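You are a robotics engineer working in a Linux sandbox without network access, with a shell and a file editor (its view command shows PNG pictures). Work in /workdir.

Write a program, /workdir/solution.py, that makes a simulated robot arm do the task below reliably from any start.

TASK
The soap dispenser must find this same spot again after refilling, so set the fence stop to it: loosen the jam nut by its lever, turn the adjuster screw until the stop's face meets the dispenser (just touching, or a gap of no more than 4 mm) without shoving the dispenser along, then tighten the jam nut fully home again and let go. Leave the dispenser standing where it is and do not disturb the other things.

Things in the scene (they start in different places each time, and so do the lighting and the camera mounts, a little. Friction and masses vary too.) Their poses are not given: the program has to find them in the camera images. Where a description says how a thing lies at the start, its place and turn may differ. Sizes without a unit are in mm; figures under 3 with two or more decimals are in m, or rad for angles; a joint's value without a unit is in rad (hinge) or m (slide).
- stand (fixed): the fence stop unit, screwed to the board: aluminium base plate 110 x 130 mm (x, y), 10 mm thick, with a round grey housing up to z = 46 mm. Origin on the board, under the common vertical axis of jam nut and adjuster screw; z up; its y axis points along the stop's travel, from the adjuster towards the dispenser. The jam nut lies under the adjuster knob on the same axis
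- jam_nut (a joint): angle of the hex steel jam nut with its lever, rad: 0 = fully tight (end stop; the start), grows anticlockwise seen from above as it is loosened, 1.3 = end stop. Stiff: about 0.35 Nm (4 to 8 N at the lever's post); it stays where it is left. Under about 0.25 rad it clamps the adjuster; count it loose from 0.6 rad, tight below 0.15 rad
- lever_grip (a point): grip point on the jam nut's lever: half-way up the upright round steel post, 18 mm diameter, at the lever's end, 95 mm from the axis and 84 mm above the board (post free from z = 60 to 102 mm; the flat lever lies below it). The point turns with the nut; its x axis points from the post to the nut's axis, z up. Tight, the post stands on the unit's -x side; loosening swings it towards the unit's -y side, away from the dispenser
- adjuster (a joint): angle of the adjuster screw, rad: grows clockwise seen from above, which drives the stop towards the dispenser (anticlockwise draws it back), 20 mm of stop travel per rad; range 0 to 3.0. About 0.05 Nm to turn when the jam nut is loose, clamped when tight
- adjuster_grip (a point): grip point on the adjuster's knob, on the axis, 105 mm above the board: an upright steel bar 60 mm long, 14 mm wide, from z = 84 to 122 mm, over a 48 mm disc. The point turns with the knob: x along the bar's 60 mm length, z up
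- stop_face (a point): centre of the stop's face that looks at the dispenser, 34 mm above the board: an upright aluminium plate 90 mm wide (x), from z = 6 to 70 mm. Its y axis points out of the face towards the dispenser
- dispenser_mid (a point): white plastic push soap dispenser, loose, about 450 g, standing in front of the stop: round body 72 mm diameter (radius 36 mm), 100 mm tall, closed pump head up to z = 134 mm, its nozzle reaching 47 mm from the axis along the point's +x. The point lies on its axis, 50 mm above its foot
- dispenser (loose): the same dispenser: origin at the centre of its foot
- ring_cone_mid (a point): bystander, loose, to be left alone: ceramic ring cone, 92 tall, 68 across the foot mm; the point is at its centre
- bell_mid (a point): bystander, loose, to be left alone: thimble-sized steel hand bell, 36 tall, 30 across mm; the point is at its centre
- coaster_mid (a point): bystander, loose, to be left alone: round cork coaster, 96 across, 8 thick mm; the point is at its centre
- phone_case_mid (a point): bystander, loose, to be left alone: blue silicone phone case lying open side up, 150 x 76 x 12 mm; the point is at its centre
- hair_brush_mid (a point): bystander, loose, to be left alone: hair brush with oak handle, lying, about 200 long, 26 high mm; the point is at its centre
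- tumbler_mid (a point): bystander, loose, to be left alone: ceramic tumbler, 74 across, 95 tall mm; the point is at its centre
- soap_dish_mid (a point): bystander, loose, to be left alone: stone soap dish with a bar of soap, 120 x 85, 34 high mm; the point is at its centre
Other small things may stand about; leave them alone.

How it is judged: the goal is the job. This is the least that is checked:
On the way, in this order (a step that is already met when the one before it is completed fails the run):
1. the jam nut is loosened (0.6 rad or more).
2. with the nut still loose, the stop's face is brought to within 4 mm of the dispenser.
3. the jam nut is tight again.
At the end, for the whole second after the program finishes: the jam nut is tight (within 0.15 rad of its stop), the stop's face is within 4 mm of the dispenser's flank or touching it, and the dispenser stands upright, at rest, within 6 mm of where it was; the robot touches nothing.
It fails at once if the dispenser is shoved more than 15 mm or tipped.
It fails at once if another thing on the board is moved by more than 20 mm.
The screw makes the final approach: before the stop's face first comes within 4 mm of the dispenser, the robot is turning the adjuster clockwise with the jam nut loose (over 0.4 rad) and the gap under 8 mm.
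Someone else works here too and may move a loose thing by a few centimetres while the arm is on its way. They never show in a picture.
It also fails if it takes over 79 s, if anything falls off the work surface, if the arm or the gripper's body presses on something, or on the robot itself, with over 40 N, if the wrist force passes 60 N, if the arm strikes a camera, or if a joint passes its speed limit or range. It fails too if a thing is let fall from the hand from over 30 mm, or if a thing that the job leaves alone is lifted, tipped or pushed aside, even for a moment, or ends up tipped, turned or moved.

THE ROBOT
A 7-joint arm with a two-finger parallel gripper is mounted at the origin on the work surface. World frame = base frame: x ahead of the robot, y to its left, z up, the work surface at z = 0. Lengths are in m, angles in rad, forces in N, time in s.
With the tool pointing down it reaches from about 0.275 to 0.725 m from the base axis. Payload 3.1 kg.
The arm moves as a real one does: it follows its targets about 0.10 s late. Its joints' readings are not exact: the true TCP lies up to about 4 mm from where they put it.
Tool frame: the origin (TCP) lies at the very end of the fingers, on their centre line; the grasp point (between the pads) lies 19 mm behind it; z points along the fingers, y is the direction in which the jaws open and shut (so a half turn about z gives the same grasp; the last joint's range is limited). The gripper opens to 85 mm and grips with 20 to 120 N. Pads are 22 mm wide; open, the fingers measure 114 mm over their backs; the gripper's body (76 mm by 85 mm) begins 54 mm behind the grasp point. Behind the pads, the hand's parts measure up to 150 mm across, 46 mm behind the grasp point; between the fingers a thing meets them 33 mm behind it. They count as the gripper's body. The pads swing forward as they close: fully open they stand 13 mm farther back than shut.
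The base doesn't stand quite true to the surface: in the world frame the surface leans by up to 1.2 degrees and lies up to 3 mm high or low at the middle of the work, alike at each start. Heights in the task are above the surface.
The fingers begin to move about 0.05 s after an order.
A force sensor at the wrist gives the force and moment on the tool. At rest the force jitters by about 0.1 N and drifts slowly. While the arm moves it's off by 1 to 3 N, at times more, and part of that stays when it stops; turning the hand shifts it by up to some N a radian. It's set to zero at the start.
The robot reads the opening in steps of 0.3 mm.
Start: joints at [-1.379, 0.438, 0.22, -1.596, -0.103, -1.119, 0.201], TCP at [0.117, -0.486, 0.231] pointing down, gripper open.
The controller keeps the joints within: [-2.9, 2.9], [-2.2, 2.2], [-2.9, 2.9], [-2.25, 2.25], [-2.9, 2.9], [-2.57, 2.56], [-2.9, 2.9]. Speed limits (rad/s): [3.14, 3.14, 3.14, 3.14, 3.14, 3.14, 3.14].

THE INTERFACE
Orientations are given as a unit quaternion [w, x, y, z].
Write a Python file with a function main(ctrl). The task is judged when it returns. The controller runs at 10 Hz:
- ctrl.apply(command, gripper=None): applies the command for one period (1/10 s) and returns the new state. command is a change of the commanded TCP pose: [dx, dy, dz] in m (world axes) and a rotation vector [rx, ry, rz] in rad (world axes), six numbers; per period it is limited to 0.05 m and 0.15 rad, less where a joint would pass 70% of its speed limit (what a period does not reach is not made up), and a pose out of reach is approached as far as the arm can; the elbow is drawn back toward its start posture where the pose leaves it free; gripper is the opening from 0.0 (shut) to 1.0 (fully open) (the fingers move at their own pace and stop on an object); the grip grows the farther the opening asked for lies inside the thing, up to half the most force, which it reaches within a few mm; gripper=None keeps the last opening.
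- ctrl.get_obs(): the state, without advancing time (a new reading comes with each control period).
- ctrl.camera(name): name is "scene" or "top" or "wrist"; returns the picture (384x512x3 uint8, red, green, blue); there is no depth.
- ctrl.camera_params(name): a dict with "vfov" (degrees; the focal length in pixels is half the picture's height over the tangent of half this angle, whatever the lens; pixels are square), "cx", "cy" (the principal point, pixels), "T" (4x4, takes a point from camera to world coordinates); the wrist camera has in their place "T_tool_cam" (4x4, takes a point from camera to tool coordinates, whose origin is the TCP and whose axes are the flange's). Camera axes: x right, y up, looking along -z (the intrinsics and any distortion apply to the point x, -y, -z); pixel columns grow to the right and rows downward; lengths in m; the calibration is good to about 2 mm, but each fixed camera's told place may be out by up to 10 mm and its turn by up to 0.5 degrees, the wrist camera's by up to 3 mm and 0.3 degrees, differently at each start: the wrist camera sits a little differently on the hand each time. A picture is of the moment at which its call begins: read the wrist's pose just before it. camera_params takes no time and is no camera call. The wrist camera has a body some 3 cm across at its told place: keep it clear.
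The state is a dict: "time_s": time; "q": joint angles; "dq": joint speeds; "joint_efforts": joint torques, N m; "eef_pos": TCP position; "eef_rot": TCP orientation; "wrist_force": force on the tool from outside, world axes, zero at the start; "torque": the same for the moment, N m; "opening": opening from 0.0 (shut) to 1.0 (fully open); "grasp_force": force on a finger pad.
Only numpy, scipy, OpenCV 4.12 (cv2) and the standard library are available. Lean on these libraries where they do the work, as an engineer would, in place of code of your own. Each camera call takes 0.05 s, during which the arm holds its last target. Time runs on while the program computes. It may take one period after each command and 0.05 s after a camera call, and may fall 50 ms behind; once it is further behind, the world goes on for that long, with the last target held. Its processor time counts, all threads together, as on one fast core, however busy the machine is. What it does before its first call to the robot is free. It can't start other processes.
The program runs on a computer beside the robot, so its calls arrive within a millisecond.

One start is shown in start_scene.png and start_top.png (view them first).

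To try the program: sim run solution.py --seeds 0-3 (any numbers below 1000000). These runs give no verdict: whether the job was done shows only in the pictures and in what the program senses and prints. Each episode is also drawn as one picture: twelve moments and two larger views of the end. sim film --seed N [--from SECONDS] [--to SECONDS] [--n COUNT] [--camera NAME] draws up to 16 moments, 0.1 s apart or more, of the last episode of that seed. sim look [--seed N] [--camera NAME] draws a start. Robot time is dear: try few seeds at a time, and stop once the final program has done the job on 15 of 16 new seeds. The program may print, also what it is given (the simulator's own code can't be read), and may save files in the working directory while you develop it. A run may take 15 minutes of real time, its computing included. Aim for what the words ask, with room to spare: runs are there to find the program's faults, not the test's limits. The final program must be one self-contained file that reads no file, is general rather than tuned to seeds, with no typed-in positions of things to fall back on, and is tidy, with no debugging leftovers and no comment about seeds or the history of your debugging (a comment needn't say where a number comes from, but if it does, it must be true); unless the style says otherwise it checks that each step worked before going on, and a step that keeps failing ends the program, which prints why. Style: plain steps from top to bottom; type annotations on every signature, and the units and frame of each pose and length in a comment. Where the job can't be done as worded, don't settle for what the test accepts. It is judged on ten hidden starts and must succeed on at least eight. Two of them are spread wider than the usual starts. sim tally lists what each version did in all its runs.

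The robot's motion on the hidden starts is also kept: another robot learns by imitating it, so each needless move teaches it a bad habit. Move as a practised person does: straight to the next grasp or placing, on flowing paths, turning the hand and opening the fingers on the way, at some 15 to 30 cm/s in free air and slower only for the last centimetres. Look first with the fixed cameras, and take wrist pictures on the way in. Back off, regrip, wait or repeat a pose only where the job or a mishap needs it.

View /workdir/start_scene.png

View /workdir/start_top.png

```bash
cd /workdir; ls -la; sim --help; sim run --help; sim look --help; nproc; python3 -c "import cv2,scipy,numpy;print(cv2.__version__,scipy.__version__,numpy.__version__)"; python3 -c "import matplotlib"
```

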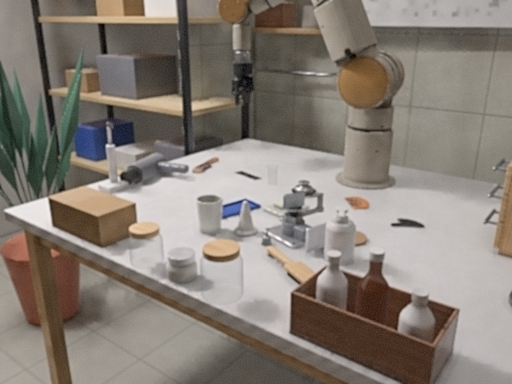

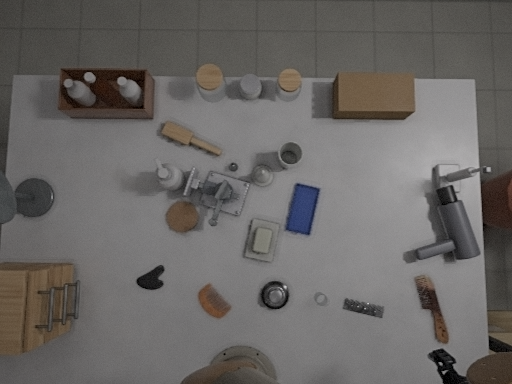

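```text
total 544
drwxr-xr-x  3 agent agent   4096 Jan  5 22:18 .
drwxr-xr-x 23 root  root    4096 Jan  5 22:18 ..
drwxr-xr-x  2 agent agent   4096 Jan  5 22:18 pics
-rw-r--r--  1 agent agent 285314 Jan  1  1970 start_scene.png
-rw-r--r--  1 agent agent 255521 Jan  1  1970 start_top.png
usage: sim [-h] {run,look,film,tally} ...

positional arguments:
  {run,look,film,tally}

options:
  -h, --help            show this help message and exit
usage: sim run [-h] [--seeds SEEDS] [--film] program

positional arguments:
  program

options:
  -h, --help     show this help message and exit
  --seeds SEEDS
  --film
usage: sim look [-h] [--seed SEED] [--camera CAMERA]

options:
  -h, --help       show this help message and exit
  --seed SEED
  --camera CAMERA
4
4.12.0 1.16.1 2.3.5
Traceback (most recent call last):
  File "<string>", line 1, in <module>
    import matplotlib
ModuleNotFoundError: No module named 'matplotlib'
```

```bash
cd /workdir; mkdir -p d; cat > grab.py <<'E'
import numpy as np, cv2, pickle, os, time
def main(ctrl):
    o=ctrl.get_obs()
    d={'obs':o}
    for n in ('scene','top','wrist'):
        d[n]=(ctrl.camera(n),ctrl.camera_params(n))
        print(n,ctrl.camera_params(n))
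    print(o)
    tag=abs(hash(float(np.array(d['top'][1]['T'])[0,3])))%100000
    print('tag',tag, os.getcwd())
    pickle.dump(d,open(f'start_{tag}.pkl','wb'))
E
time sim run grab.py --seeds 0-7; ls . pics
```

```text
seed 0: ran (1.45 s)
  peaks (forces smoothed over 0.04 s; joint_speed as a share of its limit): {'wrist_N': 0.22, 'joint_speed': 0.0}
  printed:
    scene {'vfov': 43.46404548511087, 'cx': 258.7281823922571, 'cy': 195.20132398897627, 'T': array([[-0.59369433, -0.28763181,  0.75152843,  1.56382752],
           [ 0.80466582, -0.21954171,  0.55164694,  0.68986824],
           [ 0.00632063,  0.93223891,  0.36178815,  0.55634801],
           [ 0.        ,  0.        ,  0.        ,  1.        ]])}
    top {'vfov': 52.35264488633347, 'cx': 259.09033203936855, 'cy': 189.67154694316073, 'T': array([[-0.01011006,  0.99259447, -0.12105377,  0.45638009],
           [-0.99984827, -0.00831732,  0.01530554, -0.03416077],
           [ 0.01418535,  0.12119014,  0.99252795,  1.2206644 ],
           [ 0.        ,  0.        ,  0.        ,  1.        ]])}
    wrist {'vfov': 64.0531482072918, 'cx': 250.46833701861448, 'cy': 196.78655554427922, 'T_tool_cam': array([[-6.63312831e-05,  9.44463758e-01,  3.28615590e-01,
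             8.36931429e-02],
           [ 9.99999611e-01, -2.26347454e-04,  8.52388727e-04,
             1.23705362e-02],
           [ 8.79431563e-04,  3.28615518e-01, -9.44463375e-01,
            -1.42633887e-01],
           [ 0.00000000e+00,  0.00000000e+00,  0.00000000e+00,
             1.00000000e+00]])}
    {'time_s': 0.0, 'q': array([-1.37878395,  0.43796706,  0.22053939, -1.60161778, -0.10172516,
           -1.11934384,  0.2013016 ]), 'dq': array([-0.00442035, -0.00103451, -0.00385328,  0.00015259, -0.00123789,
            0.00059262,  0.00012282]), 'joint_efforts': array([ 9.25551909e-01, -8.85152880e+01, -3.09990857e+00,  2.07758732e+01,
           -1.81359289e+00, -1.50693072e-01,  8.80508667e-03]), 'eef_pos': array([ 0.1165435 , -0.48318149,  0.22940288]), 'eef_rot': array([-0.00206255,  0.78557294, -0.61876156, -0.0022428 ]), 'wrist_force': array([0., 0., 0.]), 'torque': array([-0.00322644, -0.00208698, -0.00485308]), 'grasp_force': 0.0, 'opening': 1.0012177985948476}
    tag 78272 /workdir
seed 1: ran (1.45 s)
  peaks (forces smoothed over 0.04 s; joint_speed as a share of its limit): {'wrist_N': 0.22, 'joint_speed': 0.0}
  printed:
    scene {'vfov': 43.46404548511087, 'cx': 258.7281823922571, 'cy': 195.20132398897627, 'T': array([[-0.57887088, -0.28139845,  0.76532569,  1.56801702],
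           [ 0.81541286, -0.20347117,  0.5419422 ,  0.669096  ],
           [ 0.00322002,  0.93777097,  0.34723945,  0.51436468],
           [ 0.        ,  0.        ,  0.        ,  1.        ]])}
    top {'vfov': 52.35264488633347, 'cx': 259.09033203936855, 'cy': 189.67154694316073, 'T': array([[-0.01986521,  0.99125815, -0.13043254,  0.43406912],
           [-0.99978154, -0.01884699,  0.00903642, -0.02185429],
           [ 0.00649917,  0.13058356,  0.991416  ,  1.23857298],
           [ 0.        ,  0.        ,  0.        ,  1.        ]])}
    wrist {'vfov': 64.0531482072918, 'cx': 250.46833701861448, 'cy': 196.78655554427922, 'T_tool_cam': array([[-6.63312831e-05,  9.44463758e-01,  3.28615590e-01,
             8.36931277e-02],
           [ 9.99999611e-01, -2.26347454e-04,  8.52388727e-04,
             1.23703741e-02],
           [ 8.79431563e-04,  3.28615518e-01, -9.44463375e-01,
            -1.42633509e-01],
           [ 0.00000000e+00,  0.00000000e+00,  0.00000000e+00,
             1.00000000e+00]])}
    {'time_s': 0.0, 'q': array([-1.37878261,  0.43796829,  0.22053752, -1.60161912, -0.10172478,
           -1.11934028,  0.20129894]), 'dq': array([-4.32469671e-03, -7.91595529e-04, -2.60534465e-03,  7.18448132e-04,
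           -1.15578025e-03,  9.61225382e-05,  3.10213482e-04]), 'joint_efforts': array([ 9.26830608e-01, -8.85057733e+01, -3.09533449e+00,  2.07871994e+01,
           -1.80511729e+00, -1.47038747e-01,  8.65611150e-03]), 'eef_pos': array([ 0.11654358, -0.48318166,  0.22940192]), 'eef_rot': array([-0.00206233,  0.78557364, -0.61876067, -0.00224244]), 'wrist_force': array([0., 0., 0.]), 'torque': array([ 0.00478907, -0.01095716,  0.00324179]), 'grasp_force': 0.0, 'opening': 1.0012177985948476}
    tag 5472 /workdir
seed 2: ran (1.45 s)
  peaks (forces smoothed over 0.04 s; joint_speed as a share of its limit): {'wrist_N': 0.22, 'joint_speed': 0.0}
  printed:
    scene {'vfov': 43.46404548511087, 'cx': 258.7281823922571, 'cy': 195.20132398897627, 'T': array([[-0.59452158, -0.300692  ,  0.74574018,  1.58170848],
           [ 0.80364861, -0.19184287,  0.56333403,  0.69901871],
           [-0.0263251 ,  0.93422729,  0.35570543,  0.53789281],
           [ 0.        ,  0.        ,  0.        ,  1.        ]])}
    top {'vfov': 52.35264488633347, 'cx': 259.09033203936855, 'cy': 189.67154694316073, 'T': array([[ 0.01410166,  0.99173407, -0.12753307,  0.44908154],
           [-0.99917264,  0.01884226,  0.03604173, -0.00669144],
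           [ 0.03814682,  0.12691931,  0.99117925,  1.2480434 ],
           [ 0.        ,  0.        ,  0.        ,  1.        ]])}
    wrist {'vfov': 64.0531482072918, 'cx': 250.46833701861448, 'cy': 196.78655554427922, 'T_tool_cam': array([[-6.63312831e-05,  9.44463758e-01,  3.28615590e-01,
             8.36932456e-02],
           [ 9.99999611e-01, -2.26347454e-04,  8.52388727e-04,
             1.23739997e-02],
           [ 8.79431563e-04,  3.28615518e-01, -9.44463375e-01,
            -1.42634888e-01],
           [ 0.00000000e+00,  0.00000000e+00,  0.00000000e+00,
             1.00000000e+00]])}
    {'time_s': 0.0, 'q': array([-1.3787808 ,  0.43796834,  0.22053838, -1.60161791, -0.10172625,
           -1.1193392 ,  0.20129984]), 'dq': array([-0.0033585 , -0.00053062, -0.00291958, -0.00032427, -0.00123653,
           -0.00023763,  0.00010802]), 'joint_efforts': array([ 9.25380259e-01, -8.85145067e+01, -3.10955502e+00,  2.07757694e+01,
           -1.81098623e+00, -1.50047320e-01, -1.48660452e-03]), 'eef_pos': array([ 0.11654486, -0.4831826 ,  0.22940231]), 'eef_rot': array([-0.00206136,  0.78557433, -0.6187598 , -0.00224163]), 'wrist_force': array([0., 0., 0.]), 'torque': array([ 0.00120611,  0.00629235, -0.00342705]), 'grasp_force': 0.0, 'opening': 1.0012177985948476}
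    tag 57568 /workdir
seed 3: ran (1.45 s)
  peaks (forces smoothed over 0.04 s; joint_speed as a share of its limit): {'wrist_N': 0.22, 'joint_speed': 0.0}
  printed:
    scene {'vfov': 43.46404548511087, 'cx': 258.7281823922571, 'cy': 195.20132398897627, 'T': array([[-0.59215375, -0.29501526,  0.74987995,  1.58224698],
           [ 0.80569635, -0.20012661,  0.55749685,  0.68450204],
           [-0.01439914,  0.93429938,  0.35619844,  0.53963486],
           [ 0.        ,  0.        ,  0.        ,  1.        ]])}
    top {'vfov': 52.35264488633347, 'cx': 259.09033203936855, 'cy': 189.67154694316073, 'T': array([[ 0.02346571,  0.99514684, -0.09556216,  0.46164677],
           [-0.99970144,  0.02400901,  0.00453941, -0.02323917],
           [ 0.00681173,  0.0954271 ,  0.99541311,  1.24821722],
           [ 0.        ,  0.        ,  0.        ,  1.        ]])}
    wrist {'vfov': 64.0531482072918, 'cx': 250.46833701861448, 'cy': 196.78655554427922, 'T_tool_cam': array([[-6.63312831e-05,  9.44463758e-01,  3.28615590e-01,
             8.36931513e-02],
           [ 9.99999611e-01, -2.26347454e-04,  8.52388727e-04,
             1.23717820e-02],
           [ 8.79431563e-04,  3.28615518e-01, -9.44463375e-01,
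            -1.42633411e-01],
           [ 0.00000000e+00,  0.00000000e+00,  0.00000000e+00,
             1.00000000e+00]])}
    {'time_s': 0.0, 'q': array([-1.3787821 ,  0.4379681 ,  0.22053704, -1.60161806, -0.10172297,
           -1.11934099,  0.20130026]), 'dq': array([-3.69993265e-03, -4.01524353e-04, -3.44065198e-03, -1.71974939e-04,
           -1.55342405e-03, -7.98363279e-04,  2.27220846e-05]), 'joint_efforts': array([ 9.35040196e-01, -8.85104436e+01, -3.10458748e+00,  2.07670800e+01,
           -1.81123359e+00, -1.44524729e-01,  1.06418776e-02]), 'eef_pos': array([ 0.11654416, -0.48318159,  0.22940223]), 'eef_rot': array([-0.00206282,  0.78557298, -0.61876152, -0.00224193]), 'wrist_force': array([0., 0., 0.]), 'torque': array([-0.00318733, -0.00443097, -0.00677572]), 'grasp_force': 0.0, 'opening': 1.0012177985948476}
    tag 5408 /workdir
seed 4: ran (1.45 s)
  peaks (forces smoothed over 0.04 s; joint_speed as a share of its limit): {'wrist_N': 0.22, 'joint_speed': 0.0}
  printed:
    scene {'vfov': 43.46404548511087, 'cx': 258.7281823922571, 'cy': 195.20132398897627, 'T': array([[-0.58267466, -0.28320691,  0.7617638 ,  1.57941414],
           [ 0.81260871, -0.18855648,  0.55146491,  0.70840914],
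           [-0.01254317,  0.94034053,  0.34000348,  0.54242322],
           [ 0.        ,  0.        ,  0.        ,  1.        ]])}
    top {'vfov': 52.35264488633347, 'cx': 259.09033203936855, 'cy': 189.67154694316073, 'T': array([[ 0.00922097,  0.99113463, -0.13254102,  0.43595913],
           [-0.99995479,  0.00883164, -0.00352504, -0.03551643],
           [-0.00232324,  0.13256753,  0.99117125,  1.24036976],
           [ 0.        ,  0.        ,  0.        ,  1.        ]])}
    wrist {'vfov': 64.0531482072918, 'cx': 250.46833701861448, 'cy': 196.78655554427922, 'T_tool_cam': array([[-6.63312831e-05,  9.44463758e-01,  3.28615590e-01,
             8.36930962e-02],
           [ 9.99999611e-01, -2.26347454e-04,  8.52388727e-04,
             1.23689836e-02],
           [ 8.79431563e-04,  3.28615518e-01, -9.44463375e-01,
            -1.42633291e-01],
           [ 0.00000000e+00,  0.00000000e+00,  0.00000000e+00,
             1.00000000e+00]])}
    {'time_s': 0.0, 'q': array([-1.37878229,  0.43796835,  0.220538  , -1.60161698, -0.1017245 ,
           -1.11934108,  0.20129734]), 'dq': array([-3.95536652e-03, -1.05408230e-03, -3.61186003e-03,  3.06852840e-04,
           -1.30255756e-03, -5.31401532e-04,  2.10261490e-05]), 'joint_efforts': array([ 9.28794787e-01, -8.85222070e+01, -3.10806447e+00,  2.07775143e+01,
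           -1.81556196e+00, -1.37521364e-01, -3.79154810e-03]), 'eef_pos': array([ 0.11654429, -0.4831823 ,  0.22940248]), 'eef_rot': array([-0.0020622 ,  0.78557427, -0.61875987, -0.00224177]), 'wrist_force': array([0., 0., 0.]), 'torque': array([ 0.01258533, -0.00903931,  0.01351521]), 'grasp_force': 0.0, 'opening': 1.0012177985948476}
    tag 11776 /workdir
seed 5: ran (1.45 s)
  peaks (forces smoothed over 0.04 s; joint_speed as a share of its limit): {'wrist_N': 0.22, 'joint_speed': 0.0}
  printed:
    scene {'vfov': 43.46404548511087, 'cx': 258.7281823922571, 'cy': 195.20132398897627, 'T': array([[-0.60647544, -0.26389512,  0.75003127,  1.57194276],
           [ 0.79493191, -0.22077031,  0.56510506,  0.67999464],
           [ 0.01645617,  0.93894613,  0.34367042,  0.54061492],
           [ 0.        ,  0.        ,  0.        ,  1.        ]])}
    top {'vfov': 52.35264488633347, 'cx': 259.09033203936855, 'cy': 189.67154694316073, 'T': array([[-0.01863811,  0.99290966, -0.11740112,  0.4460229 ],
           [-0.99938677, -0.0150197 ,  0.03163064, -0.01143714],
           [ 0.02964304,  0.11791866,  0.99258072,  1.2288353 ],
           [ 0.        ,  0.        ,  0.        ,  1.        ]])}
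    wrist {'vfov': 64.0531482072918, 'cx': 250.46833701861448, 'cy': 196.78655554427922, 'T_tool_cam': array([[-6.63312831e-05,  9.44463758e-01,  3.28615590e-01,
             8.36932548e-02],
           [ 9.99999611e-01, -2.26347454e-04,  8.52388727e-04,
             1.23742664e-02],
           [ 8.79431563e-04,  3.28615518e-01, -9.44463375e-01,
            -1.42634989e-01],
           [ 0.00000000e+00,  0.00000000e+00,  0.00000000e+00,
             1.00000000e+00]])}
    {'time_s': 0.0, 'q': array([-1.378782  ,  0.43796692,  0.22053765, -1.60162011, -0.10172425,
           -1.11934277,  0.20129693]), 'dq': array([-0.00408707, -0.00134343, -0.00311266,  0.00014239, -0.00126511,
           -0.00122534, -0.00035821]), 'joint_efforts': array([ 9.32763360e-01, -8.85245180e+01, -3.09934406e+00,  2.07627005e+01,
           -1.81727892e+00, -1.52410289e-01,  1.26879065e-02]), 'eef_pos': array([ 0.11654359, -0.4831804 ,  0.22940227]), 'eef_rot': array([-0.00206292,  0.78557444, -0.61875965, -0.00224334]), 'wrist_force': array([0., 0., 0.]), 'torque': array([-0.0010636 ,  0.00284694,  0.00456367]), 'grasp_force': 0.0, 'opening': 1.0012177985948476}
    tag 224 /workdir
seed 6: ran (1.45 s)
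  peaks (forces smoothed over 0.04 s; joint_speed as a share of its limit): {'wrist_N': 0.22, 'joint_speed': 0.0}
  printed:
    scene {'vfov': 43.46404548511087, 'cx': 258.7281823922571, 'cy': 195.20132398897627, 'T': array([[-0.59011194, -0.29288304,  0.75232136,  1.56636777],
           [ 0.80731   , -0.20912064,  0.55183251,  0.68733798],
           [-0.00429646,  0.93299951,  0.35985199,  0.54833127],
           [ 0.        ,  0.        ,  0.        ,  1.        ]])}
    top {'vfov': 52.35264488633347, 'cx': 259.09033203936855, 'cy': 189.67154694316073, 'T': array([[ 0.01433617,  0.99419418, -0.10664147,  0.47146307],
           [-0.99974447,  0.01611648,  0.01585129, -0.03636979],
           [ 0.01747795,  0.10638697,  0.99417118,  1.23421602],
           [ 0.        ,  0.        ,  0.        ,  1.        ]])}
    wrist {'vfov': 64.0531482072918, 'cx': 250.46833701861448, 'cy': 196.78655554427922, 'T_tool_cam': array([[-6.63312831e-05,  9.44463758e-01,  3.28615590e-01,
             8.36931219e-02],
           [ 9.99999611e-01, -2.26347454e-04,  8.52388727e-04,
             1.23705858e-02],
           [ 8.79431563e-04,  3.28615518e-01, -9.44463375e-01,
            -1.42633206e-01],
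           [ 0.00000000e+00,  0.00000000e+00,  0.00000000e+00,
             1.00000000e+00]])}
    {'time_s': 0.0, 'q': array([-1.37878407,  0.4379667 ,  0.2205376 , -1.60161864, -0.1017267 ,
           -1.11933943,  0.20129926]), 'dq': array([-3.72312809e-03, -1.10528788e-03, -3.52030077e-03,  3.55234822e-04,
           -1.42029384e-03, -5.71364039e-04,  8.29702037e-05]), 'joint_efforts': array([ 9.36863745e-01, -8.85062663e+01, -3.09950251e+00,  2.07775800e+01,
           -1.82148324e+00, -1.45170193e-01,  2.01310843e-03]), 'eef_pos': array([ 0.11654263, -0.48318286,  0.22940297]), 'eef_rot': array([-0.00206075,  0.78557336, -0.61876104, -0.00224162]), 'wrist_force': array([0., 0., 0.]), 'torque': array([0.00553684, 0.00201492, 0.00256802]), 'grasp_force': 0.0, 'opening': 1.0012177985948476}
    tag 34688 /workdir
seed 7: ran (1.45 s)
  peaks (forces smoothed over 0.04 s; joint_speed as a share of its limit): {'wrist_N': 0.22, 'joint_speed': 0.0}
  printed:
    scene {'vfov': 43.46404548511087, 'cx': 258.7281823922571, 'cy': 195.20132398897627, 'T': array([[-0.58826322, -0.28860235,  0.75541715,  1.55667694],
           [ 0.80821826, -0.17862248,  0.56113925,  0.67547098],
           [-0.02701163,  0.94063951,  0.33833072,  0.51502855],
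           [ 0.        ,  0.        ,  0.        ,  1.        ]])}
    top {'vfov': 52.35264488633347, 'cx': 259.09033203936855, 'cy': 189.67154694316073, 'T': array([[ 3.14554671e-02,  9.90046425e-01, -1.37181015e-01,
             4.29741750e-01],
           [-9.99505090e-01,  3.11084609e-02, -4.67323441e-03,
            -3.35813301e-02],
           [-3.59228783e-04,  1.37260121e-01,  9.90534972e-01,
             1.22380441e+00],
           [ 0.00000000e+00,  0.00000000e+00,  0.00000000e+00,
             1.00000000e+00]])}
    wrist {'vfov': 64.0531482072918, 'cx': 250.46833701861448, 'cy': 196.78655554427922, 'T_tool_cam': array([[-6.63312831e-05,  9.44463758e-01,  3.28615590e-01,
             8.36930389e-02],
           [ 9.99999611e-01, -2.26347454e-04,  8.52388727e-04,
             1.23686324e-02],
           [ 8.79431563e-04,  3.28615518e-01, -9.44463375e-01,
            -1.42631642e-01],
           [ 0.00000000e+00,  0.00000000e+00,  0.00000000e+00,
             1.00000000e+00]])}
    {'time_s': 0.0, 'q': array([-1.37878358,  0.43796839,  0.22053732, -1.60162063, -0.10172449,
           -1.11934233,  0.20129919]), 'dq': array([-0.00373664, -0.0007062 , -0.00277479, -0.00022228, -0.00131239,
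           -0.00014448, -0.00022392]), 'joint_efforts': array([ 9.45075203e-01, -8.85211043e+01, -3.11532699e+00,  2.07863849e+01,
           -1.81626154e+00, -1.60922383e-01,  9.50439963e-03]), 'eef_pos': array([ 0.11654253, -0.48318033,  0.22940142]), 'eef_rot': array([-0.00206328,  0.78557321, -0.61876122, -0.00224402]), 'wrist_force': array([0., 0., 0.]), 'torque': array([-0.00675867,  0.00452618,  0.01226172]), 'grasp_force': 0.0, 'opening': 1.0012177985948476}
    tag 51520 /workdir
8 run
.:
d
grab.py
pics
start_11776.pkl
start_224.pkl
start_34688.pkl
start_51520.pkl
start_5408.pkl
start_5472.pkl
start_57568.pkl
start_78272.pkl
start_scene.png
start_top.png

pics:

real	0m7.297s
user	0m0.020s
sys	0m0.003s
```

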